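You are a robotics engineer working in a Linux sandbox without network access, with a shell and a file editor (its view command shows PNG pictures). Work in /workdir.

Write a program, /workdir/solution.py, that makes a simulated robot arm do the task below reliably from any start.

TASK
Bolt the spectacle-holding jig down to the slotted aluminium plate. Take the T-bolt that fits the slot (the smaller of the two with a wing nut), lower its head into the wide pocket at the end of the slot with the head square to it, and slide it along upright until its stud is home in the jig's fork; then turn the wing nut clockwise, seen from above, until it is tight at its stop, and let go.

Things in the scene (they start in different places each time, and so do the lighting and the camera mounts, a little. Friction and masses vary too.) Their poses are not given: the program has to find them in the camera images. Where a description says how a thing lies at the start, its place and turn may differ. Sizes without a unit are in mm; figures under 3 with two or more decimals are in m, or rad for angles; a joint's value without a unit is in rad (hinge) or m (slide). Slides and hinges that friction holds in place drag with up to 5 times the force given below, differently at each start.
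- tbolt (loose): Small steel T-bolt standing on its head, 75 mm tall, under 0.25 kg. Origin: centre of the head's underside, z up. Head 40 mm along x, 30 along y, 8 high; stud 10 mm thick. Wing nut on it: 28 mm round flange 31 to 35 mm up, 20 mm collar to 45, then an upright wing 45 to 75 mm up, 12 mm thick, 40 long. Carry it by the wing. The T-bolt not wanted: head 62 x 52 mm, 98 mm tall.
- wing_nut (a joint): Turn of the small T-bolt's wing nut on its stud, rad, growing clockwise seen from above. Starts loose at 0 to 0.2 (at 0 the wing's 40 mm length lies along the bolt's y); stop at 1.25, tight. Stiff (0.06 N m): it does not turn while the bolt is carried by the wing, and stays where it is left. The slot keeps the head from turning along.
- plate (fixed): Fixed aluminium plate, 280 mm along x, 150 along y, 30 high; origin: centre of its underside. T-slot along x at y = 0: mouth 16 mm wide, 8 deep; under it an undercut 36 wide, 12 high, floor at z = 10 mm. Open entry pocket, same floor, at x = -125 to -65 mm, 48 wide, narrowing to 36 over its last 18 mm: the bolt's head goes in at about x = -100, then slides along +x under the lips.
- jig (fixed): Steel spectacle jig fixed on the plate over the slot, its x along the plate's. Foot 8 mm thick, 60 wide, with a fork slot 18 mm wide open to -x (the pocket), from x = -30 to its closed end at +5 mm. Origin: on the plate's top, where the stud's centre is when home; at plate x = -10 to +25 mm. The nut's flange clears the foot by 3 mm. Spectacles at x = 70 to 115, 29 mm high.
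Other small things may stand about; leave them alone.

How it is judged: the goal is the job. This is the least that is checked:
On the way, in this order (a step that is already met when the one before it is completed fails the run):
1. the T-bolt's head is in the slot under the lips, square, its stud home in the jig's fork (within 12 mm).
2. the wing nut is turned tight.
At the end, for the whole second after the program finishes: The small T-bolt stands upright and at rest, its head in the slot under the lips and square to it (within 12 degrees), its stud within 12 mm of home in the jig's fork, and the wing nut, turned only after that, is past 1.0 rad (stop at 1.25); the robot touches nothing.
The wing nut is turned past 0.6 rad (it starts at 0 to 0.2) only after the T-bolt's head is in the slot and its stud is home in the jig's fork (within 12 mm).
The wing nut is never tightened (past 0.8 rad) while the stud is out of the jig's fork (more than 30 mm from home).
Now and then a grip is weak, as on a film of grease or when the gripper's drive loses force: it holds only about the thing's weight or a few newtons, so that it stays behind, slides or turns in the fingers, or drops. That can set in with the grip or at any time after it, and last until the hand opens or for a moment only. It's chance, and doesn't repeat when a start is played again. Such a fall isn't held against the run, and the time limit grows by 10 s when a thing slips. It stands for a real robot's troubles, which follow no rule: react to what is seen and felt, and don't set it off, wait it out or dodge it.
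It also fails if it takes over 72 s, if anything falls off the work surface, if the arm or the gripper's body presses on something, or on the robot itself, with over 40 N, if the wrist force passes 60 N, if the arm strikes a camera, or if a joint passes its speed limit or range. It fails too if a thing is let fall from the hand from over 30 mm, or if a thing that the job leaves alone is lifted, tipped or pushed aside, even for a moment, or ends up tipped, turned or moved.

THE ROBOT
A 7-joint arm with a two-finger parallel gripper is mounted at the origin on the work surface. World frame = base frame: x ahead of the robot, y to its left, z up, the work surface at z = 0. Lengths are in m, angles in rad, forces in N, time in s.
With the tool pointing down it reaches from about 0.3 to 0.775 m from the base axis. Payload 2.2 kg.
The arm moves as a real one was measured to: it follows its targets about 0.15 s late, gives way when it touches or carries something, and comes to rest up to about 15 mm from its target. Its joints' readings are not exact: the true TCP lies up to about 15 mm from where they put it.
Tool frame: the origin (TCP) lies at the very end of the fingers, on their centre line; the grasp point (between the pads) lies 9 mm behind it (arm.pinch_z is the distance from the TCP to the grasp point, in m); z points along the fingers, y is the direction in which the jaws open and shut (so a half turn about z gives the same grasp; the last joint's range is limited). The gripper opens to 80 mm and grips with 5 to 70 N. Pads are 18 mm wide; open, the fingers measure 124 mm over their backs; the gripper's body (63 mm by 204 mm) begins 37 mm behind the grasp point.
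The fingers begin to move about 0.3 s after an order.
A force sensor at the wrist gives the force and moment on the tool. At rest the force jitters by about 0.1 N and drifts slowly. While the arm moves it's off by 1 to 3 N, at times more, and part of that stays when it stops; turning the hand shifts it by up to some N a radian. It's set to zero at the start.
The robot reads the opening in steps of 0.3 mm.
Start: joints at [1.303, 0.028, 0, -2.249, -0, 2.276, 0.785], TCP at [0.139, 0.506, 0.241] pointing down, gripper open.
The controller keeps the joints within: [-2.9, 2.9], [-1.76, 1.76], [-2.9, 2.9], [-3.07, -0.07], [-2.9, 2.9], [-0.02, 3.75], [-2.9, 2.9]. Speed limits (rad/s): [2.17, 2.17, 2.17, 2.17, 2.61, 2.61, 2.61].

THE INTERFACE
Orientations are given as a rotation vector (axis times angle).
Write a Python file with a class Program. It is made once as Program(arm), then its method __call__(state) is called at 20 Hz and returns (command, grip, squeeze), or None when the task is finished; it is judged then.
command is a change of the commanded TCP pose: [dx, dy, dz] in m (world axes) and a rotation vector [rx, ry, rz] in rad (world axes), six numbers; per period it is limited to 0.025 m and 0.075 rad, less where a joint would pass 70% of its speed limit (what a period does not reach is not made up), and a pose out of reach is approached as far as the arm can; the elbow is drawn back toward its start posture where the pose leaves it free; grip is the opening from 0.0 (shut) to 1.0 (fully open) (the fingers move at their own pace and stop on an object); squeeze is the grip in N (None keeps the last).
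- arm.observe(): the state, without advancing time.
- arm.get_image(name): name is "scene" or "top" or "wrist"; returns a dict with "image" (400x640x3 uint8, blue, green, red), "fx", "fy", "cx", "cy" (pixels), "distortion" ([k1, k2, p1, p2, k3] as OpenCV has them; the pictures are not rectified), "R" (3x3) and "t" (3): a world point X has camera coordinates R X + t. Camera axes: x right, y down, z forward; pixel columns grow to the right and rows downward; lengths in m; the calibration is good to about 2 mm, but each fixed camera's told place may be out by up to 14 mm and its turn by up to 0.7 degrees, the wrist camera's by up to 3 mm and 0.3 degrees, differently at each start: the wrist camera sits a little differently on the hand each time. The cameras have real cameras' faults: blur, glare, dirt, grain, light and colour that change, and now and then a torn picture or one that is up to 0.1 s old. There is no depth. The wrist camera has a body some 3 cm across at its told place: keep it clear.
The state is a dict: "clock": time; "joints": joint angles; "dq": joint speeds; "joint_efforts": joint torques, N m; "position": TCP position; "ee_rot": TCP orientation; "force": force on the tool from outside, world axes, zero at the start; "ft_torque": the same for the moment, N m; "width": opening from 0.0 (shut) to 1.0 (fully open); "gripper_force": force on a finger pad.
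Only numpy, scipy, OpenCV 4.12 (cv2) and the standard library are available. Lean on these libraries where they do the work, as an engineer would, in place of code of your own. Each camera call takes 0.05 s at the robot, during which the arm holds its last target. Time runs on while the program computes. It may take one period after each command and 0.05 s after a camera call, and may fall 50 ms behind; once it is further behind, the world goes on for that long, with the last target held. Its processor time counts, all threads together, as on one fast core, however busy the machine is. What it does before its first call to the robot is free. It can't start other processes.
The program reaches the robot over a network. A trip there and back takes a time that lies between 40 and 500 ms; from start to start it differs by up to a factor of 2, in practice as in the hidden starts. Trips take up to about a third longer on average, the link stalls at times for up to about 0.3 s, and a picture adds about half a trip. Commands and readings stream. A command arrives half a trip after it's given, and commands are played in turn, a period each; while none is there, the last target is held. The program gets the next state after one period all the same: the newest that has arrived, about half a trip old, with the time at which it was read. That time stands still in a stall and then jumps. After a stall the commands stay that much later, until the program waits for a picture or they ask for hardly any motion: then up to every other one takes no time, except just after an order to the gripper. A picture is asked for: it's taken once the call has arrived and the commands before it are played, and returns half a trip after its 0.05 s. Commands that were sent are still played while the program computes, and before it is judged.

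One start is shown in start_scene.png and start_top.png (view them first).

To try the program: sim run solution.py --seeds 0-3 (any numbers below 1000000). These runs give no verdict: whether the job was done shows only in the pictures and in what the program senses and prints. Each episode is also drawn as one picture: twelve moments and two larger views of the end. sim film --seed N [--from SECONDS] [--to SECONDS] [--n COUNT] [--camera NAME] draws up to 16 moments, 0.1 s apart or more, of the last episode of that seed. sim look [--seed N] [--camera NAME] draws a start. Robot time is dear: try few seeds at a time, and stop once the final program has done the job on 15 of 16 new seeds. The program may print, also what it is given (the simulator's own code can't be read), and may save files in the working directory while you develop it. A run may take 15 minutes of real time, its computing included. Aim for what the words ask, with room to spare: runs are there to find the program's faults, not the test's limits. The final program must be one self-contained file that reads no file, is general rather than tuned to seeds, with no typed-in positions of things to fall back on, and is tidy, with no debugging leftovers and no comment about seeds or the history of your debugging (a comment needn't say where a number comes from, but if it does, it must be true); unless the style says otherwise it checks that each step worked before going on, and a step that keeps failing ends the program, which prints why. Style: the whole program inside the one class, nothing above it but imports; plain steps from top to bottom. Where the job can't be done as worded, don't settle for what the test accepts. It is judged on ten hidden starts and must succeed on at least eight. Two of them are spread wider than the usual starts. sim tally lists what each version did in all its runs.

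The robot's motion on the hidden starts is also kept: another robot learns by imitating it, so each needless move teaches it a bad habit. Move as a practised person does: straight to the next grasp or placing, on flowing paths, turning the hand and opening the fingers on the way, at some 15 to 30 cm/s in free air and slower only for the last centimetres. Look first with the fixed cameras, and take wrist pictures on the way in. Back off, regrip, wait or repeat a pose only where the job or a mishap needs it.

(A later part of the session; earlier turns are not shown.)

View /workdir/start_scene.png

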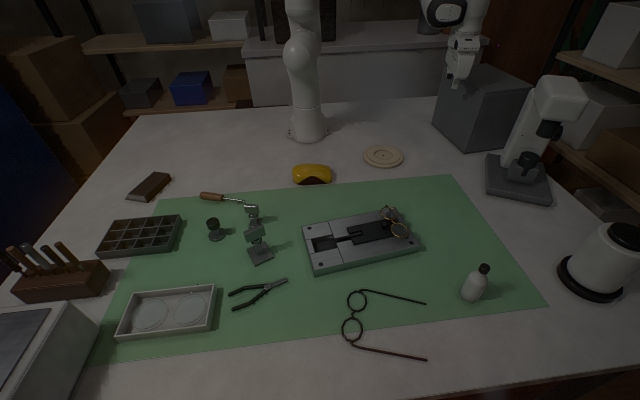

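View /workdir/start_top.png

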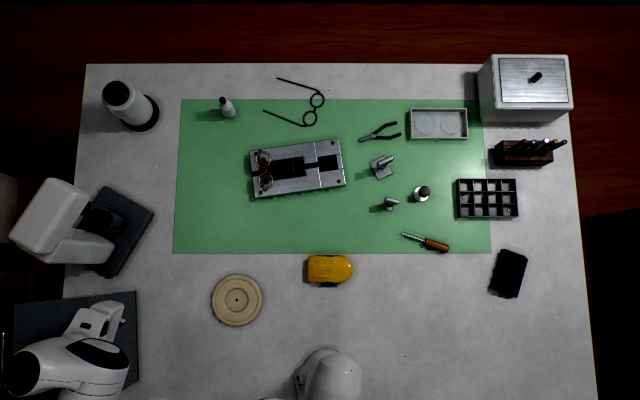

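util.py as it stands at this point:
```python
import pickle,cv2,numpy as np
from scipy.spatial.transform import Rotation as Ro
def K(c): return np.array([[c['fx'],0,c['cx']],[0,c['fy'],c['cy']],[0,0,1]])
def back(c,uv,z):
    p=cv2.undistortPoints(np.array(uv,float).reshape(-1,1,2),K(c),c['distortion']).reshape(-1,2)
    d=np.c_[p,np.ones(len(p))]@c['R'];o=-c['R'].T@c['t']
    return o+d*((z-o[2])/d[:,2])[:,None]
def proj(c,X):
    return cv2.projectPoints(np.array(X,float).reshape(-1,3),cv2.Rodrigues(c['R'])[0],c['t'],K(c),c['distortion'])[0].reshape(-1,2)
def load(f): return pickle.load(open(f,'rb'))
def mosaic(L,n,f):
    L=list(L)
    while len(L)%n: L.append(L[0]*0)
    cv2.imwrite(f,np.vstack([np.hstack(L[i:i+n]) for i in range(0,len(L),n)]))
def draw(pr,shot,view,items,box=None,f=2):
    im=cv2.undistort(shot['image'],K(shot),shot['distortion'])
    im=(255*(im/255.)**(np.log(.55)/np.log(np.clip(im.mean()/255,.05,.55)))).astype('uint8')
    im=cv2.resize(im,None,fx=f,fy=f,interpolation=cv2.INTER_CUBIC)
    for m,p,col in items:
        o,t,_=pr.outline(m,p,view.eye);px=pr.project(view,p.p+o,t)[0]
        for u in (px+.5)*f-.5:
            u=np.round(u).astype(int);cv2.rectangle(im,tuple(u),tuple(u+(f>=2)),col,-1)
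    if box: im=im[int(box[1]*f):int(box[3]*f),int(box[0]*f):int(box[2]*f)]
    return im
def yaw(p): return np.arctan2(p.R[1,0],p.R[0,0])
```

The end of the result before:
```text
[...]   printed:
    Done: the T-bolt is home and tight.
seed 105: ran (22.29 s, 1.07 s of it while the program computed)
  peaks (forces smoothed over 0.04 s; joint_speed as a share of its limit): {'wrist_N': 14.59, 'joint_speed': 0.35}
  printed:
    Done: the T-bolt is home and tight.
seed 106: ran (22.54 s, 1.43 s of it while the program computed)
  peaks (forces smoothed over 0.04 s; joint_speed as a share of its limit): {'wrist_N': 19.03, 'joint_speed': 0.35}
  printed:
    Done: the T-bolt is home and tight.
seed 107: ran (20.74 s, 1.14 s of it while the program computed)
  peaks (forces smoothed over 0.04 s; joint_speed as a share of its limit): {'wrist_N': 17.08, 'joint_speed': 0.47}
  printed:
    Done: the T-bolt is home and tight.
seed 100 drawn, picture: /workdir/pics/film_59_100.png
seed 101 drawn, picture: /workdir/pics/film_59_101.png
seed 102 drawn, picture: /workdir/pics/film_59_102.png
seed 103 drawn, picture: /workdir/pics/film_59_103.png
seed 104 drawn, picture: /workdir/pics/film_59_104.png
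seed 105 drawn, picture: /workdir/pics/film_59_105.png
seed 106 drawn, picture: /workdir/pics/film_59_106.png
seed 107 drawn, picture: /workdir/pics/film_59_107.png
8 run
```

```bash
cd /workdir; sim run solution.py --seeds 108-115 | grep -v -e printed -e drawn; sim tally | tail -3
python3 - <<'E'
from util import *
import glob
F=[glob.glob(f'pics/film_*_{s}.png')[0] for s in range(100,116)]
I=[cv2.imread(f) for f in F]
g=lambda im:(255*(im/255.)**(np.log(.5)/np.log(np.clip(im.mean()/255,.05,.5)))).astype('uint8')
mosaic([g(i[675:1125,130:530]) for i in I],4,'a.png');mosaic([g(i[720:1020,680:1160]) for i in I],4,'b.png')
E
```

View /workdir/a.png

View /workdir/b.png

```text
seed 108: ran (24.07 s, 1.28 s of it while the program computed)
  peaks (forces smoothed over 0.04 s; joint_speed as a share of its limit): {'wrist_N': 24.23, 'joint_speed': 0.36}
    Done: the T-bolt is home and tight.
seed 109: ran (30.9 s, 1.35 s of it while the program computed)
  peaks (forces smoothed over 0.04 s; joint_speed as a share of its limit): {'wrist_N': 12.07, 'joint_speed': 0.37}
    Done: the T-bolt is home and tight.
seed 110: ran (22.47 s, 1.32 s of it while the program computed)
  peaks (forces smoothed over 0.04 s; joint_speed as a share of its limit): {'wrist_N': 18.67, 'joint_speed': 0.35}
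    Done: the T-bolt is home and tight.
seed 111: ran (24.74 s, 1.38 s of it while the program computed)
  peaks (forces smoothed over 0.04 s; joint_speed as a share of its limit): {'wrist_N': 23.77, 'joint_speed': 0.49}
    Done: the T-bolt is home and tight.
seed 112: ran (23.27 s, 1.29 s of it while the program computed)
  peaks (forces smoothed over 0.04 s; joint_speed as a share of its limit): {'wrist_N': 15.76, 'joint_speed': 0.34}
    Done: the T-bolt is home and tight.
seed 113: ran (23.4 s, 1.3 s of it while the program computed)
  peaks (forces smoothed over 0.04 s; joint_speed as a share of its limit): {'wrist_N': 17.31, 'joint_speed': 0.44}
    Done: the T-bolt is home and tight.
seed 114: ran (21.27 s, 1.4 s of it while the program computed)
  peaks (forces smoothed over 0.04 s; joint_speed as a share of its limit): {'wrist_N': 18.3, 'joint_speed': 0.35}
    Done: the T-bolt is home and tight.
seed 115: ran (23.63 s, 1.39 s of it while the program computed)
  peaks (forces smoothed over 0.04 s; joint_speed as a share of its limit): {'wrist_N': 19.71, 'joint_speed': 0.35}
    Done: the T-bolt is home and tight.
8 run
version 6, dbg.py: 6 runs, on seeds 20-23; peak wrist force 14 N, highest fall 75 mm, largest shift of a thing to be left alone 0 mm
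version 7, dbg.py: 7 runs, on seeds 10,14,20,22,24-26; peak wrist force 20 N, highest fall 75 mm, largest shift of a thing to be left alone 0 mm
version 8, solution.py as it stands: 16 runs, on seeds 100-115; peak wrist force 24 N, highest fall 0 mm, largest shift of a thing to be left alone 0 mm
```

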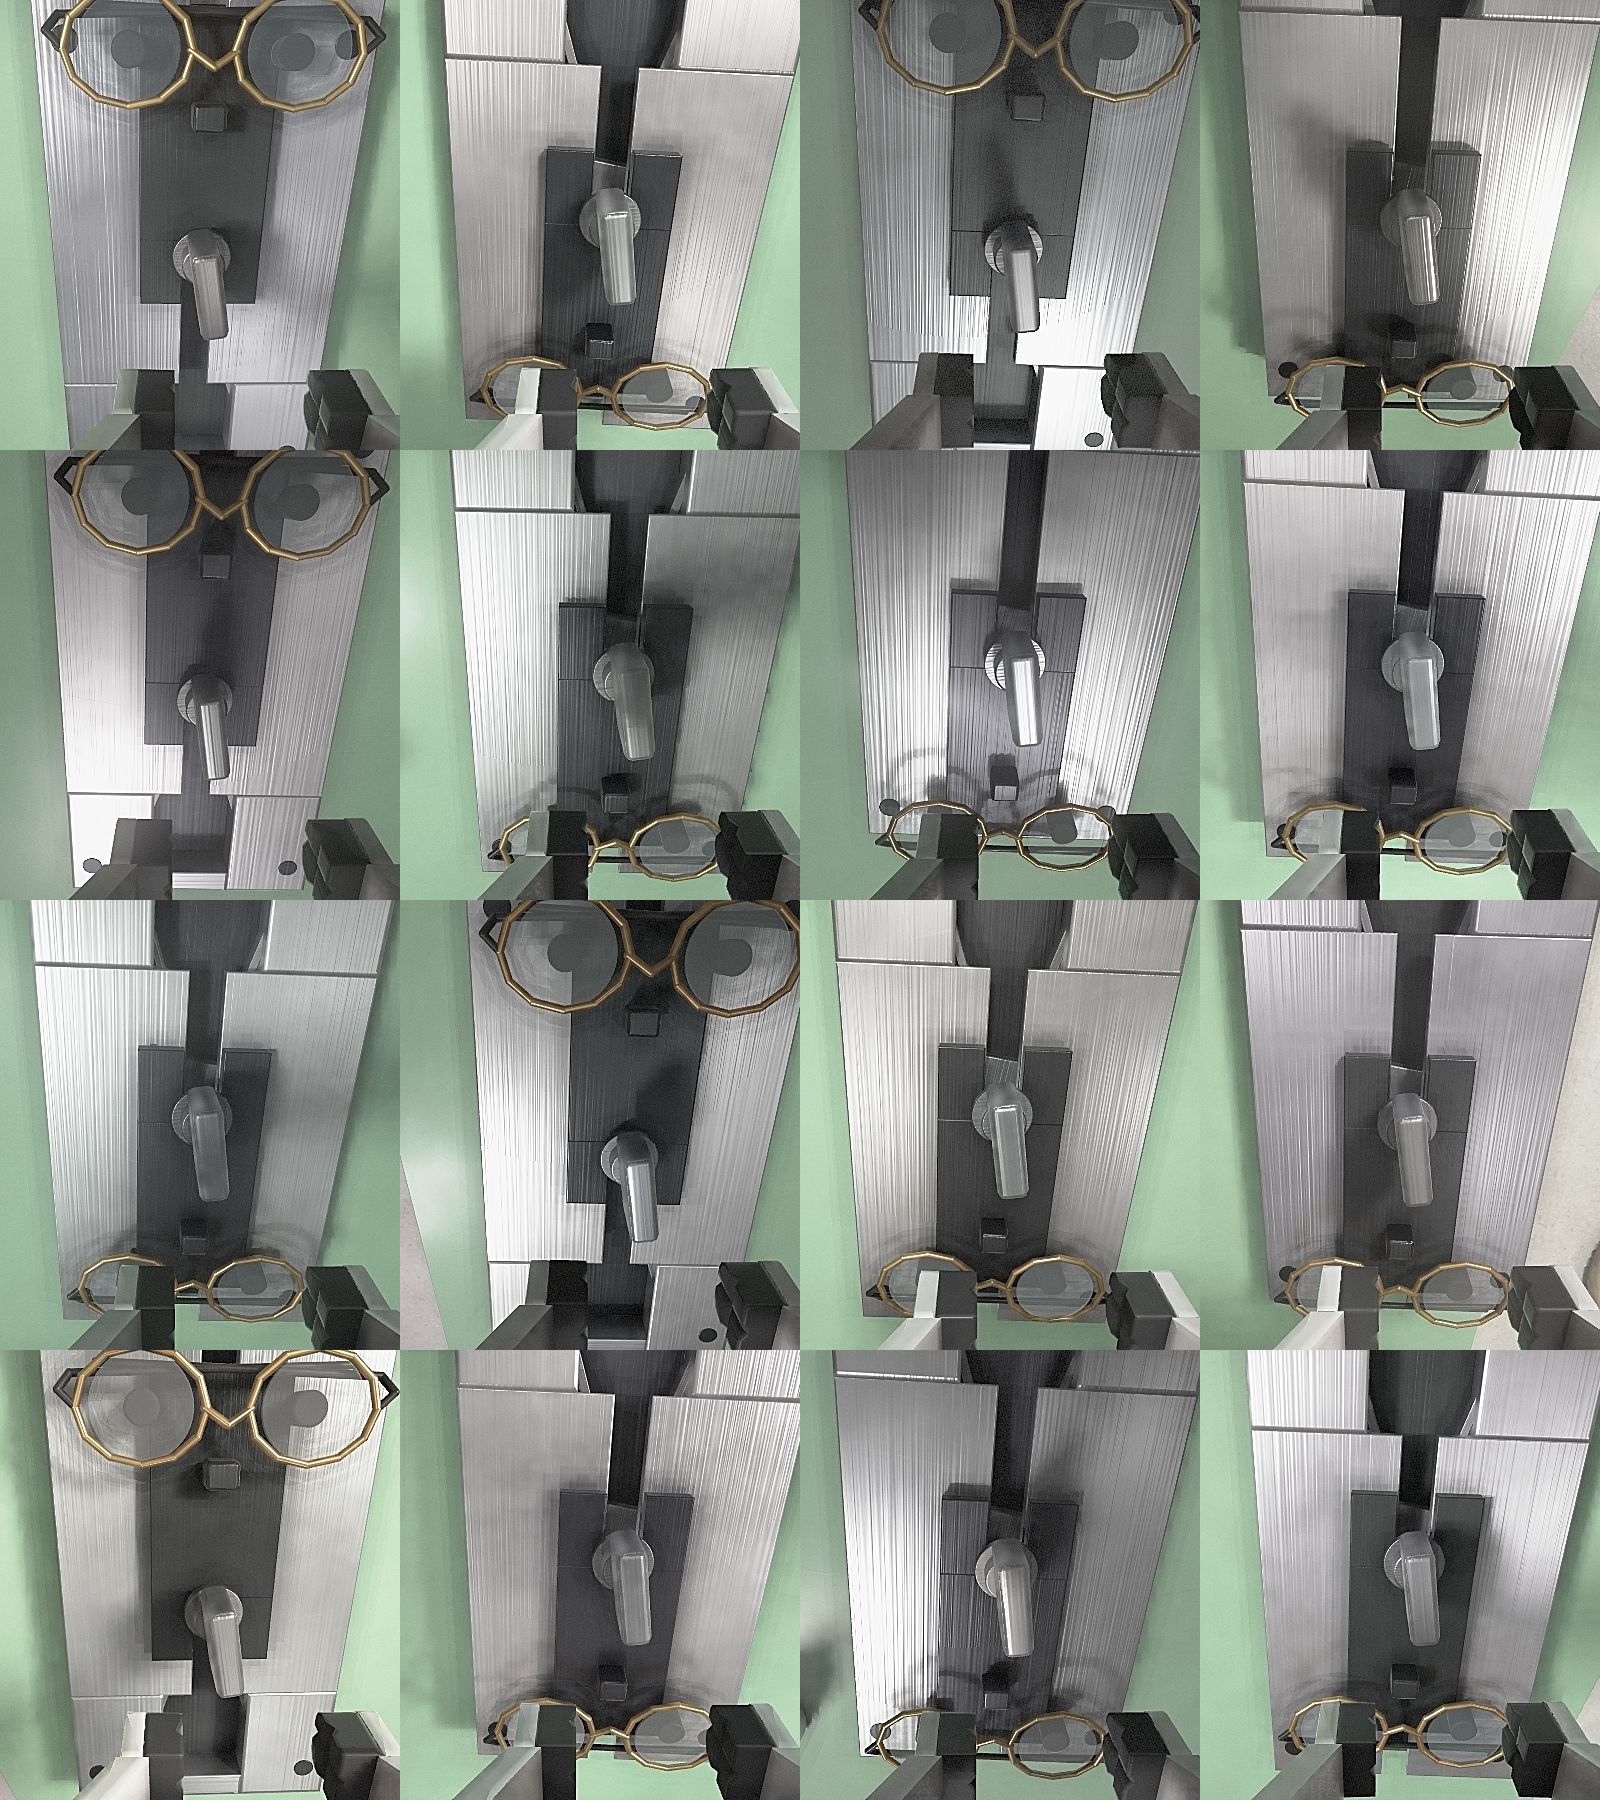

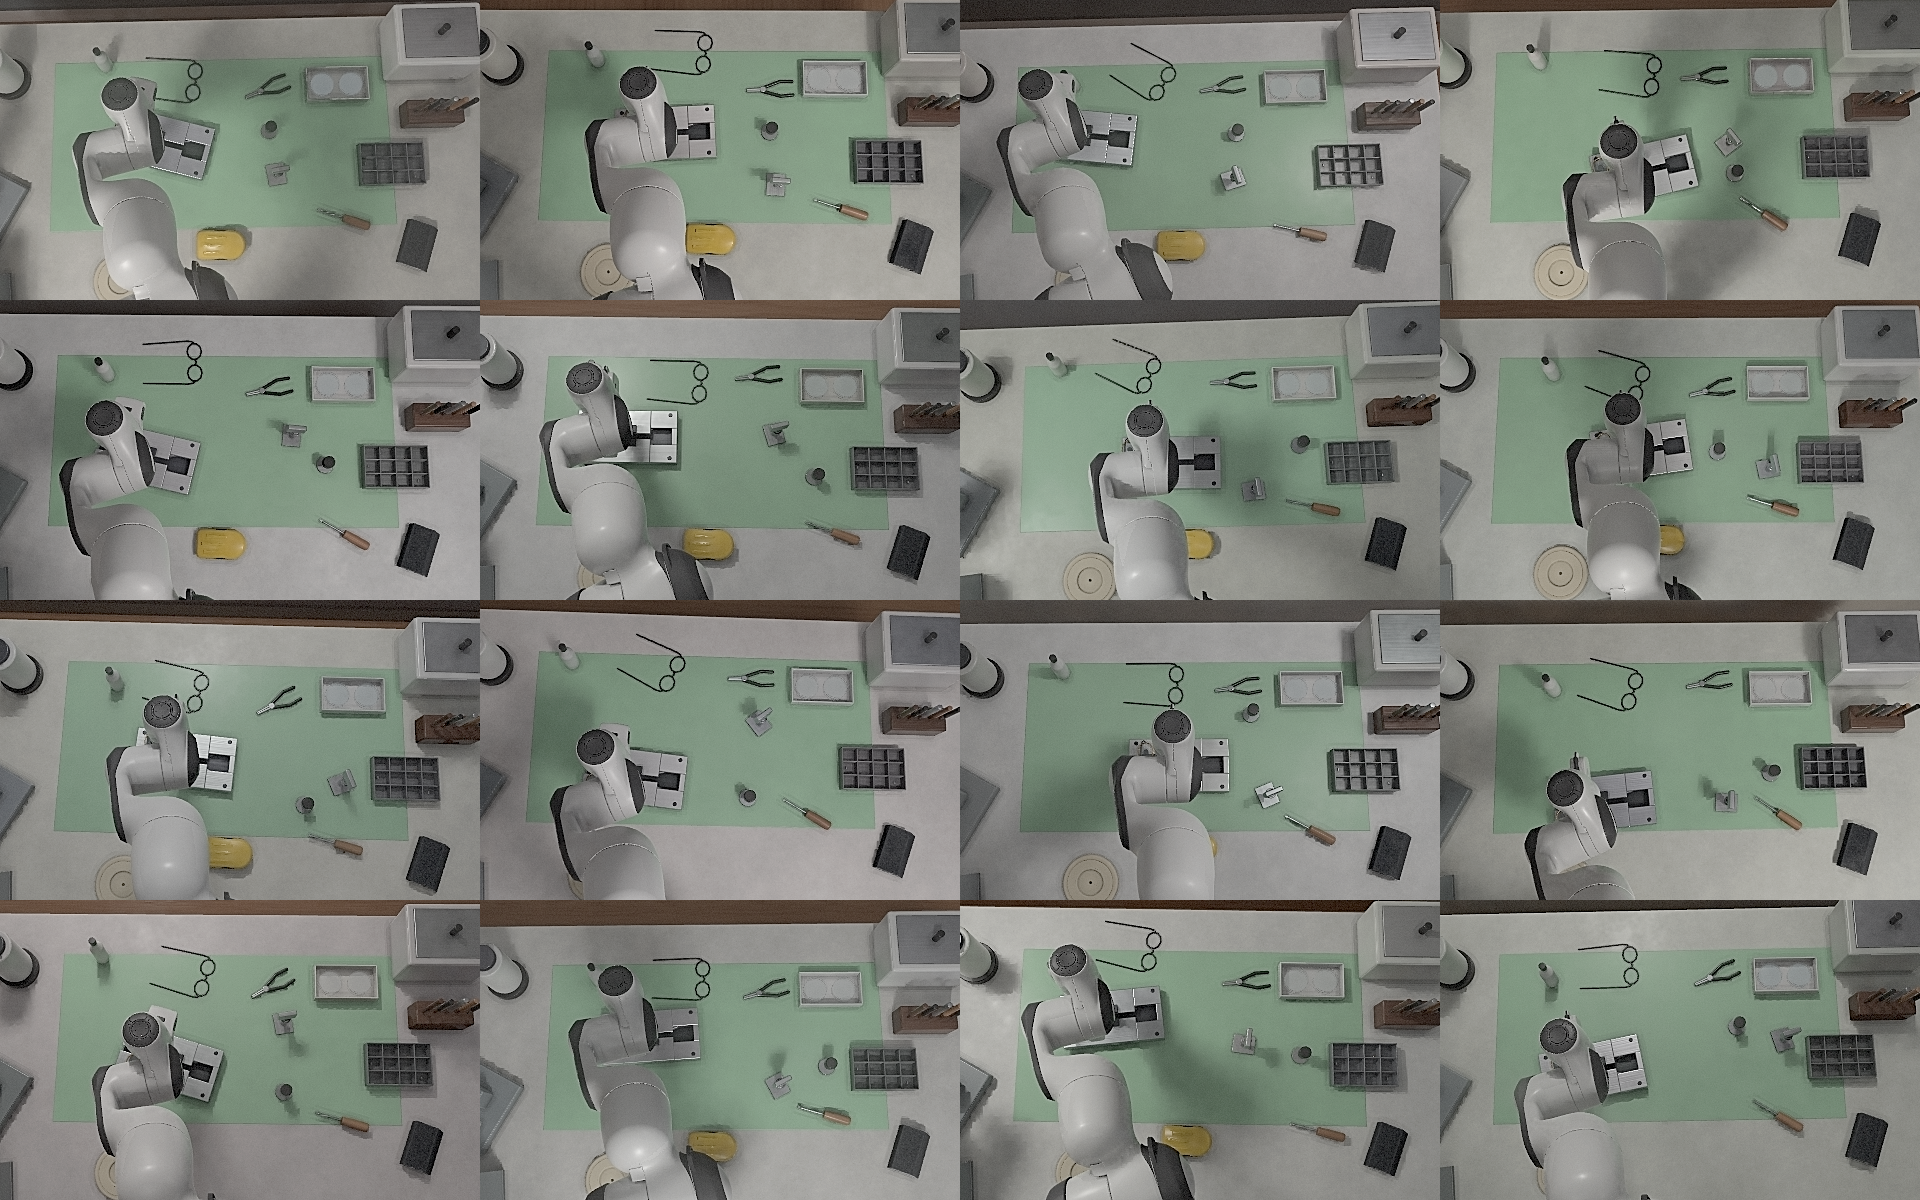

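```bash
cd /workdir; sim film --seed 109 --from 5 --to 29 --n 16 --camera wrist; cp $(ls -t pics/* | head -1) a.png
```

View /workdir/a.png

```text
picture: /workdir/pics/part_1_109.png
```

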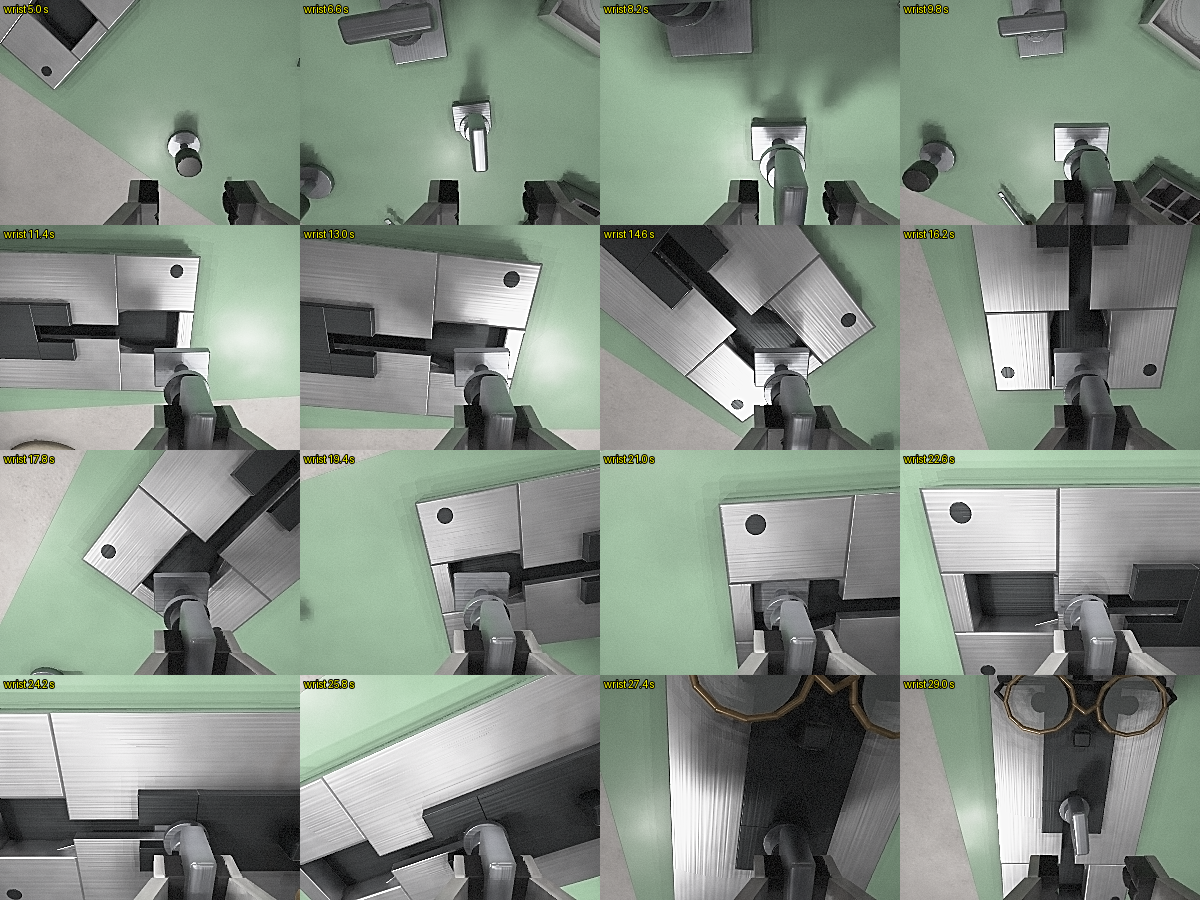

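```bash
cd /workdir && cat -n solution.py
```

```text
     1	from collections import deque
     2	from itertools import product
     3	from types import SimpleNamespace
     4	
     5	import cv2
     6	import numpy as np
     7	from scipy.interpolate import BSpline
     8	from scipy.ndimage import maximum_filter
     9	from scipy.spatial.transform import Rotation
    10	
    11	
    12	class Program:
    13	    """Bolts the jig down: pick the small T-bolt, seat it in the pocket, slide it home, tighten it.
    14	
    15	    Things are found by fitting edge models to the pictures. A thing's pose has a place p, a
    16	    rotation matrix R and a joint (the wing nut's turn, or the jig's place along the plate).
    17	    A hand pose is the array [x, y, z, lean about x, lean about y, yaw].
    18	    Each step is a generator of commands, and raises RuntimeError when its check fails.
    19	    """
    20	
    21	    PERIOD = 0.05
    22	    ATTEMPTS = 5
    23	    UP = np.array([0.0, 0.0, 1.0])
    24	    RAISE = np.array([0.0, 0.0, 1.0, 0.0, 0.0, 0.0])
    25	    FULL_OPENING, GRASP_OPENING, SQUEEZE = 0.080, 0.036, 50.0
    26	    POCKET_X, FLOOR_Z, PLATE_TOP = -0.097, 0.010, 0.030
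    27	    LARGE_HEIGHT, KNOB_HEIGHT, SPECTACLES_HEIGHT = 0.098, 0.060, 0.059
    28	    TIGHT_TURN = 1.25 + 0.16  # the nut's stop plus the head's play in the slot
    29	    LAST_JOINT_RANGE = 2.65
    30	    FINGER_ROW = 320  # the fingers show below this row of a wrist picture
    31	
    32	    def __init__(self, arm):
    33	        cv2.setNumThreads(1)
    34	        self.arm = arm
    35	        self.build_models()
    36	        self.opening = self.FULL_OPENING
    37	        self.held = None  # the bolt's pose in the hand's frame, while it is gripped
    38	        self.touched = self.lifted = False
    39	        self.free_force = None  # wrist force with the bolt hanging free, while the hand yields to contact
    40	        self.steps = self.job()
    41	
    42	    def __call__(self, state):
    43	        self.state = state
    44	        command = next(self.steps, None)
    45	        return None if command is None else (command, self.opening / self.FULL_OPENING, self.SQUEEZE)
    46	
    47	    # ------------------------------------------------------------------ the job
    48	
    49	    def job(self):
    50	        self.start_motion()
    51	        if not any(self.survey() for _ in range(3)):
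    52	            print("Stopped: the fixed cameras do not show the plate and the small T-bolt.")
    53	            return
    54	        for _ in range(self.ATTEMPTS):
    55	            try:
    56	                if self.touched:
    57	                    yield from self.find_again()
    58	                else:
    59	                    yield from self.approach()
    60	                if not self.is_standing():
    61	                    yield from self.stand_up()
    62	                yield from self.grasp()
    63	                if not self.in_slot():
    64	                    yield from self.carry()
    65	                    yield from self.lower_into_pocket()
    66	                yield from self.slide_home()
    67	                yield from self.tighten()
    68	                yield from self.let_go()
    69	                yield from self.inspect()
    70	                print("Done: the T-bolt is home and tight.")
    71	                return
    72	            except RuntimeError as error:
    73	                trouble = error
    74	                print(f"{self.state['clock']:.1f} s: {trouble}.")
    75	            yield from self.let_go()
    76	        print(f"Stopped after {self.ATTEMPTS} attempts: {trouble}.")
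    77	
    78	    def survey(self):
    79	        """Find the plate and the three bolts with the fixed cameras; False if they are not seen."""
    80	        views = [self.view(self.arm.get_image(name), 0.6, 0.03) for name in ("top", "scene")]
    81	        fits = [self.find_plate(view) for view in views]
    82	        best = max(fits, key=lambda fit: fit.score)
    83	        agreeing = [(view, fit) for view, fit in zip(views, fits)
    84	                    if np.linalg.norm(fit.p - best.p) < 0.06 and fit.R[:, 0] @ best.R[:, 0] > 0.99]
    85	        self.plate = self.pose(np.mean([fit.p for _, fit in agreeing], 0), best.R, best.joint)
    86	        for view, fit in agreeing:  # the plate brings the two cameras into line with each other
    87	            turn = fit.R @ self.plate.R.T
    88	            shift = fit.p - turn @ self.plate.p
    89	            view.P = view.P @ np.block([[turn, shift[:, None]], [np.zeros(3), 1]])
    90	            view.eye = turn.T @ (view.eye - shift)
    91	        self.large = self.find_standing(views, self.large_model, 0.040, 8, 4)[0]
    92	        self.knob = self.find_standing(views, self.knob_model, 0.025, 1, 3)[0]
    93	        self.candidates = [bolt for bolt in self.find_standing(views, self.bolt_model, 0.025, 8, 8)
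    94	                           if not self.is_other_thing(bolt)]
    95	        return best.score > 0.35 and any(bolt.score > 0.2 for bolt in self.candidates)
    96	
    97	    def approach(self):
    98	        """Go over the likeliest bolt, and measure it with the wrist camera."""
    99	        if not self.candidates:
   100	            raise RuntimeError("the small T-bolt is nowhere to be seen")
   101	        self.bolt = rough = self.candidates.pop(0)
   102	        self.opening = self.GRASP_OPENING
   103	        over = np.r_[rough.p[:2], 0.13, 0, 0, self.grasp_yaw(self.slot_yaw(rough.joint, 0.0))]
   104	        halfway = (self.aim + over) / 2
   105	        halfway[2] = self.aim[2] + 0.02
   106	        yield from self.move(halfway, over)
   107	        fits = []
   108	        for turns in (np.linspace(-0.3, 0.3, 5), np.arange(0, np.pi, 0.15)):
   109	            fits.append(self.locate((yield from self.look()), self.bolt_model, self.turned(rough, turns),
   110	                                    [0.044, 0.044, 0.012], 0.004, (0.02, 0.01, 0.01, 0.3, 0.1)))
   111	            if fits[-1].score > 0.55:
   112	                break
   113	        seen = max(fits, key=lambda fit: fit.score)
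   114	        if seen.score < 0.35:
   115	            raise RuntimeError("the wrist camera does not confirm the bolt")
   116	        for thing in (self.plate, self.large, self.knob):  # from the fixed cameras' frame into the arm's
   117	            thing.p += seen.p - rough.p
   118	        self.bolt = seen
   119	
   120	    def grasp(self):
   121	        """Come straight down on the wing and grip it; higher up if the large bolt is under the hand."""
   122	        yaw = self.grasp_yaw(self.aim[5])
   123	        aside = np.abs((self.large.p - self.bolt.p) @ self.about(self.UP, yaw))
   124	        crowded = aside[0] < 0.075 and aside[1] < 0.145 and self.on_plate(self.bolt.p)[2] < 0.007
   125	        grip = np.r_[self.bolt.p + self.bolt.R[:, 2] * (0.061 if crowded else 0.055), 0, 0, yaw]
   126	        above = grip + self.RAISE * max(0.05, 0.75 * (self.aim[2] - grip[2]))
   127	        self.opening = self.GRASP_OPENING
   128	        yield from self.move(above, grip + self.RAISE * 0.035, grip, speed=0.18, brake=0.2)
   129	        if not (yield from self.hold(2.5, lambda: np.all(np.abs(self.hand() - grip)[:3] < [0.0045, 0.0045, 0.01]))):
   130	            raise RuntimeError("the hand did not get down over the wing")
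   131	        bare_force = self.state["force"]
   132	        yield from self.shut()
   133	        self.take_hold(self.bolt)
   134	        self.check_grip()
   135	        if self.in_slot():
   136	            self.free_force = bare_force - 3 * self.UP
   137	
   138	    def shut(self):
   139	        """Shut the fingers; if they bear only weakly, open them a little and shut them again."""
   140	        self.touched = True
   141	        for _ in range(3):
   142	            self.opening = 0.0
   143	            firm = yield from self.hold(2.0, lambda: self.state["gripper_force"] > self.SQUEEZE / 2)
   144	            if firm or self.width() < 0.009:
   145	                return
   146	            self.opening = self.width() + 0.012
   147	            yield from self.hold(1.5, lambda: self.width() > self.opening - 0.006)
   148	        raise RuntimeError("the fingers do not grip")
   149	
   150	    def carry(self):
   151	        """Take the bolt over the pocket, as low as what stands in the way allows."""
   152	        self.lifted = True
   153	        end = self.hand_for(self.POCKET_X, self.PLATE_TOP + 0.02, self.slot_yaw(self.held.joint, self.aim[5]))
   154	        line = np.linspace(self.aim, end, 41)
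   155	        clear = np.full(len(line), max(end[2], self.aim[2] + 0.02))
   156	        in_the_way = np.zeros(len(line), bool)
   157	        spectacles = self.plate.p + (self.plate.joint + 0.09) * self.plate.R[:, 0]
   158	        obstacles = [(self.large.p, 0.080, self.LARGE_HEIGHT), (self.knob.p, 0.065, self.KNOB_HEIGHT),
   159	                     (spectacles, 0.11, self.SPECTACLES_HEIGHT)]
   160	        for place, radius, height in obstacles:
   161	            near = np.linalg.norm(line[:, :2] - place[:2], axis=1) < radius
   162	            clear[near] = np.maximum(clear[near], end[2] + height - self.PLATE_TOP)
   163	            in_the_way |= near
   164	        line[:, 2] = clear.max()
   165	        if in_the_way.any():
   166	            first, last = np.flatnonzero(in_the_way)[[0, -1]]
   167	            route = [line[0], line[np.clip(first, 2, 10)], line[min(last + 2, 39)], line[-1], end]
   168	        else:
   169	            route = [line[0], line[6], end]
   170	        yield from self.move(*route, until=self.check_grip)
   171	
   172	    def lower_into_pocket(self):
   173	        """Measure the pocket and the hanging bolt in one picture, then go down until the floor is felt."""
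   174	        for _ in range(3):
   175	            view = yield from self.look()
   176	            self.check_grip()
   177	            if not self.measure_plate(view, np.arange(-0.013, 0.028, 0.001)):
   178	                continue
   179	            self.measure_held(view)
   180	            free_force, yaw = self.state["force"], self.slot_yaw(self.held.joint, self.aim[5])
   181	            over, rim, floor, below = (self.hand_for(self.POCKET_X, self.FLOOR_Z + z, yaw)
   182	                                       for z in (0.038, 0.025, -0.004, -0.014))
   183	
   184	            def landed(light):
   185	                self.check_grip()
   186	                return self.state["force"][2] - free_force[2] > (2.5 if light and self.head_height() < 0.005 else 7)
   187	
   188	            if not (yield from self.move(over, rim, floor, speed=0.1, brake=0.08, until=lambda: landed(False))):
   189	                yield from self.move(below, speed=0.007, until=lambda: landed(True))
   190	            if self.head_height() < 0.008:
   191	                self.lifted, self.free_force = False, free_force
   192	                return
   193	            yield from self.move(over, until=self.check_grip)
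   194	        raise RuntimeError("the head does not go into the pocket")
   195	
   196	    def slide_home(self):
   197	        """Slide the bolt along the floor, yielding to the slot, until its stud meets the end of the fork."""
   198	        along = np.r_[self.plate.R[:, 0], 0, 0, 0]
   199	
   200	        def stopped():
   201	            self.check_grip()
   202	            push = (self.free_force - self.state["force"]) @ along[:3]
   203	            return push > (5 if self.short_of_home() < 0.003 else 16)
   204	
   205	        for attempt in range(3):
   206	            route = [self.aim]
   207	            if self.on_plate(self.bolt.p)[0] < -0.08:
   208	                route[0] = self.hand_for(-0.09, self.FLOOR_Z, self.slot_yaw(self.held.joint, self.aim[5]))
   209	                route[0][2] = self.aim[2]
   210	            home = self.hand_for(self.plate.joint + 0.005, self.FLOOR_Z, route[0][5])
   211	            route.append(route[0] + along * ((home - route[0]) @ along))
   212	            felt = yield from self.move(*route, speed=0.055, brake=0.08, until=stopped)
   213	            if not felt:
   214	                felt = yield from self.move(self.aim + along * (0.04 - self.plate.joint), speed=0.01, until=stopped)
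   215	            if not felt:
   216	                break
   217	            stop = self.on_plate(self.bolt.p)[0]
   218	            if attempt > 0 and stop > -0.012:  # this far along, only the fork's end can stop the stud
   219	                self.plate.joint = min(self.plate.joint, stop)
   220	            if self.short_of_home() < 0.008:
   221	                return
   222	            eased = self.hand_for(stop - 0.005, self.FLOOR_Z, self.aim[5])
   223	            yield from self.move(self.aim + along * ((eased - self.aim) @ along))
   224	            yield from self.hold(0.8, self.check_grip)
   225	        raise RuntimeError("the stud did not come home in the fork")
   226	
   227	    def tighten(self):
   228	        """Turn the wing clockwise about the stud until the stop is felt."""
   229	        slack_torque = self.state["ft_torque"][2]
   230	        lever = self.rotation(self.aim) @ (self.held.p + 0.03 * self.held.R[:, 2])
   231	        start = self.aim
   232	
   233	        def turned_by(angle):
   234	            return start + np.r_[lever - self.about(self.UP, -angle) @ lever, 0, 0, -angle]
   235	
   236	        def near_stop():
   237	            return self.wing_turn(self.bolt) > self.TIGHT_TURN - 0.15
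   238	
   239	        def tight():
   240	            self.check_grip()
   241	            return self.state["ft_torque"][2] - slack_torque > (0.55 if near_stop() else 1.2)
   242	
   243	        left = max(self.TIGHT_TURN + 0.05 - self.wing_turn(self.carried()), 0.05)
   244	        felt = yield from self.move(*map(turned_by, np.linspace(0, left, 6)[1:]), speed=0.22, brake=0.25, until=tight)
   245	        if not felt:
   246	            felt = yield from self.move(turned_by(left + 0.2), speed=0.02, until=tight)
   247	        if not (felt and near_stop()):
   248	            raise RuntimeError("the wing nut did not come to its stop")
   249	
   250	    def let_go(self):
   251	        """Open the fingers, with the bolt resting on something, and draw back clear of the wing."""
   252	        if self.held is not None and self.width() > 0.009:
   253	            if self.lifted:
   254	                yield from self.set_down()
   255	            self.opening = self.GRASP_OPENING if self.width() < 0.016 else 0.06
   256	            yield from self.hold(2.0, lambda: self.width() > self.opening - 0.018 and self.state["gripper_force"] < 1)
   257	            self.bolt = self.carried()
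   258	        self.opening = max(self.opening, self.GRASP_OPENING)
   259	        self.held = self.free_force = None
   260	        self.lifted = False
   261	        if self.aim[2] < self.plate.p[2] + 0.12:
   262	            back = np.r_[-self.rotation(self.aim)[:, 2], 0, 0, 0]
< truncated lines 263-650 >
...el, poses, [reach, reach, 0], 0.003, (0.01, 0.003, tilt, 0.2, 0.02), 5)
   651	            if self.inside_plate(fit):
   652	                fit.score = 0
   653	            fits.append(fit)
   654	            if fit.score > 0.58:
   655	                break
   656	        seen = max(fits, key=lambda fit: fit.score)
   657	        if seen.score > 0.44:
   658	            self.bolt = seen
   659	        return seen.score > 0.44
   660	
   661	    def measure_held(self, view):
   662	        """Update how the bolt sits in the hand from a wrist picture; it may have slid or swung between the pads."""
   663	        expected, hand = self.carried(), self.hand()
   664	        seen = self.locate(view, self.bolt_model, [expected], [0.004] * 3, 0.002, (0.003, 0.002, 0.01, 0.01, 0.03))
   665	        R = self.rotation(hand)
   666	        pads = hand[:3] - self.arm.pinch_z * R[:, 2]
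   667	        swings = [self.pose(pads + swing @ (expected.p - pads) - 0.008 * self.UP, swing @ expected.R, expected.joint)
   668	                  for swing in (self.about(R[:, 1], angle) for angle in np.linspace(-0.5, 0.5, 11))]
   669	        slipped = self.locate(view, self.bolt_model, swings, [0.009, 0.009, 0.012], 0.003,
   670	                              (0.004, 0.004, 0.03, 0.01, 0.03))
   671	        self.take_hold(slipped if slipped.score > seen.score + 0.06 else seen)
   672	
   673	    # ------------------------------------------------------------------ edge models
   674	
   675	    def build_models(self):
   676	        box, disc = self.box, self.disc
   677	        wing = box(-5.4, 5.4, -19.4, 19.4, 45.6, 74.4, joint="turn", sides=True)  # undersize for its rounded edges
   678	        nut = [disc(14, 31, 35), disc(10, 35, 45), wing]
   679	        self.nut_model = self.model(0.002, nut)
   680	        head, stud = box(-20, 20, -15, 15, 0, 8, sides=True), disc(5, 8, 31, sides=True)
   681	        self.bolt_model = self.model(0.002, [head, stud, *nut])
   682	        flange, collar = disc(14, 31, 35, sides=True), disc(10, 35, 45, sides=True)
   683	        self.fallen_model = self.model(0.002, [head, stud, flange, collar, wing], fallen=True)
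   684	        self.large_model = self.model(0.003, [box(-31, 31, -26, 26, 0, 8), disc(8, 8, 54, sides=True), disc(14, 54, 58),
   685	                                              box(-5.4, 5.4, -28, 28, 68, 97.4, joint="turn", sides=True)])
   686	        self.knob_model = self.model(0.004, [disc(25, 0, 8), disc(16, 41, 60, sides=True)])
   687	        plate = [box(-140, -125, -24, 24, 0, 30), box(5, 115, -30, 30, 30, 38, joint="slide")]
   688	        for side in (-1, 1):
   689	            plate += [box(-65, 140, 8 * side, 75 * side, 0, 30), box(-140, -65, 24 * side, 75 * side, 0, 30),
   690	                      box(-30, 5, 9 * side, 30 * side, 30, 38, joint="slide"),
   691	                      disc(6, 30, 30.2, -120, 63 * side), disc(6, 30, 30.2, 120, 63 * side)]
   692	        self.plate_model = self.model(0.004, plate)
   693	        x, y = self.plate_model.edges[:, :2].T
   694	        seam = np.isclose(x, 0.005) & (np.abs(y) > 0.009)  # across the jig's foot; it would match the fork's tips
   695	        self.plate_model.edges = self.plate_model.edges[~seam]
   696	
   697	    @staticmethod
   698	    def box(x0, x1, y0, y1, z0, z1, joint=None, sides=False):
   699	        """A prism from sizes in mm. Its top edges are matched, and with `sides` its whole silhouette."""
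   700	        y0, y1 = sorted((y0, y1))
   701	        return np.array([[x0, y0], [x1, y0], [x1, y1], [x0, y1]]) / 1e3, z0 / 1e3, z1 / 1e3, sides, joint
   702	
   703	    @staticmethod
   704	    def disc(radius, z0, z1, x=0, y=0, sides=False):
   705	        angle = np.linspace(0, 2 * np.pi, 16, endpoint=False)
   706	        return (radius * np.c_[np.cos(angle), np.sin(angle)] + [x, y]) / 1e3, z0 / 1e3, z1 / 1e3, sides, None
   707	
   708	    def model(self, spacing, prisms, fallen=False):
   709	        """Edge samples (point, tangent, two face normals, flags) and faces (point, normal, flags) of convex prisms."""
   710	        edges, faces, first_face = [], [], []
   711	        for corners, z0, z1, sides, joint in prisms:
   712	            moves = [joint == "turn", joint == "slide"]
   713	            low, high = (np.c_[corners, np.full(len(corners), z)] for z in (z0, z1))
   714	            out = np.cross(low - np.roll(low, 1, 0), self.UP)
   715	            out /= np.linalg.norm(out, axis=1, keepdims=True)
   716	            first_face.append(len(faces))
   717	            faces += [np.r_[p, n, moves] for p, n in [(low[0], -self.UP), (high[0], self.UP), *zip(low, out)]]
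   718	            for i in range(len(corners)):
   719	                crease = fallen and len(corners) == 4
   720	                lines = [(high[i - 1], high[i], self.UP, out[i], crease or not fallen)]
   721	                if sides:
   722	                    lines += [(low[i - 1], low[i], -self.UP, out[i], crease),
   723	                              (low[i - 1], high[i - 1], out[i - 1], out[i], crease)]
   724	                for a, b, n1, n2, sharp in lines:
   725	                    length = np.linalg.norm(b - a)
   726	                    count = max(1, round(length / spacing))
   727	                    edges += [np.r_[a + (b - a) * (k + 0.5) / count, (b - a) / length, n1, n2, moves, sharp]
   728	                              for k in range(count)]
   729	        return SimpleNamespace(edges=np.array(edges), faces=np.array(faces), first_face=first_face)
   730	
   731	    @staticmethod
   732	    def pose(place, R, joint):
   733	        return SimpleNamespace(p=np.array(place, float), R=R, joint=joint)
   734	
   735	    def turned(self, pose, angles):
   736	        return [self.pose(pose.p, self.about(self.UP, angle) @ pose.R, pose.joint) for angle in angles]
   737	
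   738	    def outline(self, model, pose, eye):
   739	        """The edge samples seen from the eye, in world axes: offsets, tangents, motion per unit of the joint."""
   740	        turn = self.about(self.UP, pose.joint)
   741	
   742	        def posed(rows, count):
   743	            vectors = rows[:, :3 * count].reshape(-1, count, 3).copy()
   744	            turning, sliding = rows[:, 3 * count] > 0, rows[:, 3 * count + 1] > 0
   745	            vectors[turning] = vectors[turning] @ turn
   746	            vectors[sliding, 0, 0] += pose.joint
   747	            return *vectors.transpose(1, 0, 2), turning, sliding
   748	
   749	        point, tangent, n1, n2, turning, sliding = posed(model.edges, 4)
   750	        anchor, normal, _, _ = posed(model.faces, 2)
   751	        ray = (eye - pose.p) @ pose.R - point
   752	        front1, front2 = (ray * n1).sum(1) > 0, (ray * n2).sum(1) > 0
   753	        seen = np.flatnonzero((front1 != front2) | (front1 & (model.edges[:, -1] > 0)))
   754	        rate = ray[seen] @ normal.T + 1e-12  # a sample is hidden if its ray to the eye runs through a prism
   755	        hit = ((anchor * normal).sum(1) - 2e-4 - point[seen] @ normal.T) / rate
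   756	        enter = np.maximum.reduceat(np.where(rate < 0, hit, 0), model.first_face, axis=1)
   757	        leave = np.minimum.reduceat(np.where(rate > 0, hit, 1), model.first_face, axis=1)
   758	        seen = seen[~(enter < leave).any(1)]
   759	        motion = np.c_[point[:, 1] * turning + sliding, -point[:, 0] * turning, np.zeros(len(point))]
   760	        return point[seen] @ pose.R.T, tangent[seen] @ pose.R.T, motion[seen] @ pose.R.T
   761	
   762	    # ------------------------------------------------------------------ fitting models to pictures
   763	
   764	    @staticmethod
   765	    def view(shot, smoothing, faintest):
   766	        """A picture's edges in brightness and colour, as (cos, sin) of twice the normal's angle times the strength."""
   767	        K = np.array([[shot["fx"], 0, shot["cx"]], [0, shot["fy"], shot["cy"]], [0, 0, 1]])
   768	        image = cv2.undistort(shot["image"], K, np.array(shot["distortion"], float)).astype(np.float32)
   769	        image = np.log(cv2.GaussianBlur(image, (0, 0), smoothing) + 20)
   770	        image = cv2.transform(image, np.array([[0.33, 0.33, 0.33], [-0.75, 1.5, -0.75]]))
   771	        gx, gy = cv2.Scharr(image, -1, 1, 0, scale=1 / 32), cv2.Scharr(image, -1, 0, 1, scale=1 / 32)
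   772	        xx, yy, xy = (cv2.transform(a * b, np.ones((1, 2))) for a, b in ((gx, gx), (gy, gy), (gx, gy)))
   773	        noise = np.float32(6 * np.median((xx + yy)[::4, ::4]) + faintest ** 2)
   774	        edges = cv2.merge([xx - yy, 2 * xy])
   775	        return SimpleNamespace(P=K @ np.c_[shot["R"], shot["t"]], eye=-shot["R"].T @ shot["t"], noise=noise,
   776	                               edges=edges, levelled={0: edges / (xx + yy + noise)[..., None]})
   777	
   778	    @staticmethod
   779	    def project(view, points, tangents):
   780	        """For edge samples: pixels, image normals, doubled-angle normals, pixels moved along the normal per m."""
   781	        h = points @ view.P[:, :3].T + view.P[:, 3]
   782	        pixel = h[:, :2] / h[:, 2:]
   783	        jacobian = (view.P[:2, :3] - pixel[:, :, None] * view.P[2, :3]) / h[:, 2, None, None]
   784	        along = np.einsum("nij,nj->ni", jacobian, tangents)
   785	        n = along[:, ::-1] * [1, -1] / (np.linalg.norm(along, axis=1, keepdims=True) + 1e-9)
   786	        doubled = np.c_[n[:, 0] ** 2 - n[:, 1] ** 2, 2 * n[:, 0] * n[:, 1]].astype(np.float32)
   787	        return pixel, n, doubled, np.einsum("ni,nij->nj", n, jacobian)
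   788	
   789	    def match(self, view, model, pose, places, blur=0, samples=1000):
   790	        """How well (at most 1) the picture's edges follow the model's outline, for each place of its origin."""
   791	        if blur not in view.levelled:
   792	            view.levelled[blur] = cv2.GaussianBlur(view.levelled[0], (0, 0), blur)
   793	        offset, tangent, _ = self.outline(model, pose, view.eye)
   794	        pick = np.linspace(0, len(offset) - 1, min(samples, len(offset))).astype(int)
   795	        doubled = self.project(view, pose.p + offset[pick], tangent[pick])[2]
   796	        length = np.linalg.norm(np.cross(tangent[pick], view.eye - pose.p), axis=1, keepdims=True)  # as foreshortened
   797	        origins = (places @ view.P[:, :3].T + view.P[:, 3]).astype(np.float32)
   798	        offsets = (offset[pick] @ view.P[:, :3].T).astype(np.float32)
   799	        u, v, w = (origins[:, i, None] + offsets[:, i] for i in range(3))
   800	        found = cv2.remap(view.levelled[blur], u / w, v / w, cv2.INTER_LINEAR)
   801	        return found.reshape(len(places), -1) @ (doubled * length / length.sum()).astype(np.float32).ravel()
   802	
   803	    def blank(self, view, model, pose):
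   804	        """Take a known thing's edges out of the matching."""
   805	        offset, tangent, _ = self.outline(model, pose, view.eye)
   806	        view.levelled = {0: view.levelled[0]}
   807	        for u, v in self.project(view, pose.p + offset, tangent)[0].round().astype(int).tolist():
   808	            cv2.circle(view.levelled[0], (u, v), 4, (0, 0), -1)
   809	
   810	    def search(self, view, model, poses, spans, step, blur, samples=100, tile=0.1):
   811	        """Match each pose over a grid of shifts, drawing its outline once per tile; gives the scores and the grid."""
   812	        axes = [np.arange(-round(span / step), round(span / step) + 1) * step for span in spans]
   813	        grid = np.stack(np.meshgrid(*axes, indexing="ij"), -1)
   814	        tiles = np.round(grid[..., :2] / tile) @ [1, 100]
   815	        scores = np.empty((len(poses), *tiles.shape))
   816	        for inside in (tiles == number for number in np.unique(tiles)):
   817	            for score, pose in zip(scores, poses):
   818	                places = pose.p + grid[inside]
   819	                middle = self.pose(places.mean(0), pose.R, pose.joint)
   820	                score[inside] = self.match(view, model, middle, places, blur, samples)
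   821	        return scores, grid
   822	
   823	    def peaks(self, scores, grid, poses, count, apart=3):
   824	        """The poses at the highest local maxima of a search."""
   825	        tops = np.argwhere(scores == maximum_filter(scores, apart))
   826	        best = tops[np.argsort(-scores[tuple(tops.T)])[:count]]
   827	        return [self.pose(poses[k].p + grid[tuple(cell)], poses[k].R, poses[k].joint) for k, *cell in best]
   828	
   829	    def refine(self, view, model, guess, spread, reaches):
   830	        """Pull a pose onto the edges within each reach (pixels) in turn.
   831	
   832	        The spread is the doubt in the guess: (sideways, height, tilt, turn, joint).
   833	        """
   834	        pose, spread = self.pose(guess.p, guess.R, guess.joint), np.repeat(spread, [2, 1, 2, 1, 1])
   835	        for reach in reaches:
   836	            offset, tangent, motion = self.outline(model, pose, view.eye)
   837	            pixel, normal, doubled, gain = self.project(view, pose.p + offset, tangent)
   838	            steps = np.arange(-reach, reach + 0.1, 0.5)
   839	            across = (pixel[:, None] + steps[:, None] * normal[:, None]).astype(np.float32)
   840	            strength = np.maximum((cv2.remap(view.edges, across, None, cv2.INTER_LINEAR) * doubled[:, None]).sum(2), 0)
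   841	            strength *= strength == maximum_filter(strength, (1, 3), mode="constant", cval=np.inf)
   842	            merit = strength / (strength + 8 * view.noise) * np.exp(-0.7 * (steps / reach) ** 2)
   843	            gap, trust = steps[merit.argmax(1)], 0.2 * merit.max(1)
   844	            J = np.c_[gain, np.cross(offset, gain), (gain * motion).sum(1)] * spread
   845	            turn_back = Rotation.from_matrix(guess.R @ pose.R.T).as_rotvec()
   846	            to_guess = np.r_[guess.p - pose.p, turn_back, guess.joint - pose.joint]
   847	            change = np.zeros(7)
   848	            for scale in np.maximum([reach, reach / 2, reach / 4], 0.8):
   849	                weight = trust / (1 + ((gap - J @ change) / scale) ** 2)
   850	                change = np.linalg.solve(J.T * weight @ J + np.eye(7), J.T * weight @ gap + to_guess / spread)
   851	            change *= spread
   852	            pose = self.pose(pose.p + change[:3], self.about(change[3:6], 1) @ pose.R, pose.joint + change[6])
   853	        pose.score = self.match(view, model, pose, pose.p[None])[0]
   854	        return pose
   855	
   856	    def locate(self, view, model, poses, spans, step, spread, count=3):
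   857	        """The best fit in a wrist picture within the spans round any of the poses."""
   858	        rough = self.peaks(*self.search(view, model, poses, spans, step, min(step * 1000, 4)), poses, count)
   859	        fits = [self.refine(view, model, pose, spread, [10, 7, 5, 4, 3, 3]) for pose in rough]
   860	        return max(fits, key=lambda fit: fit.score)
```

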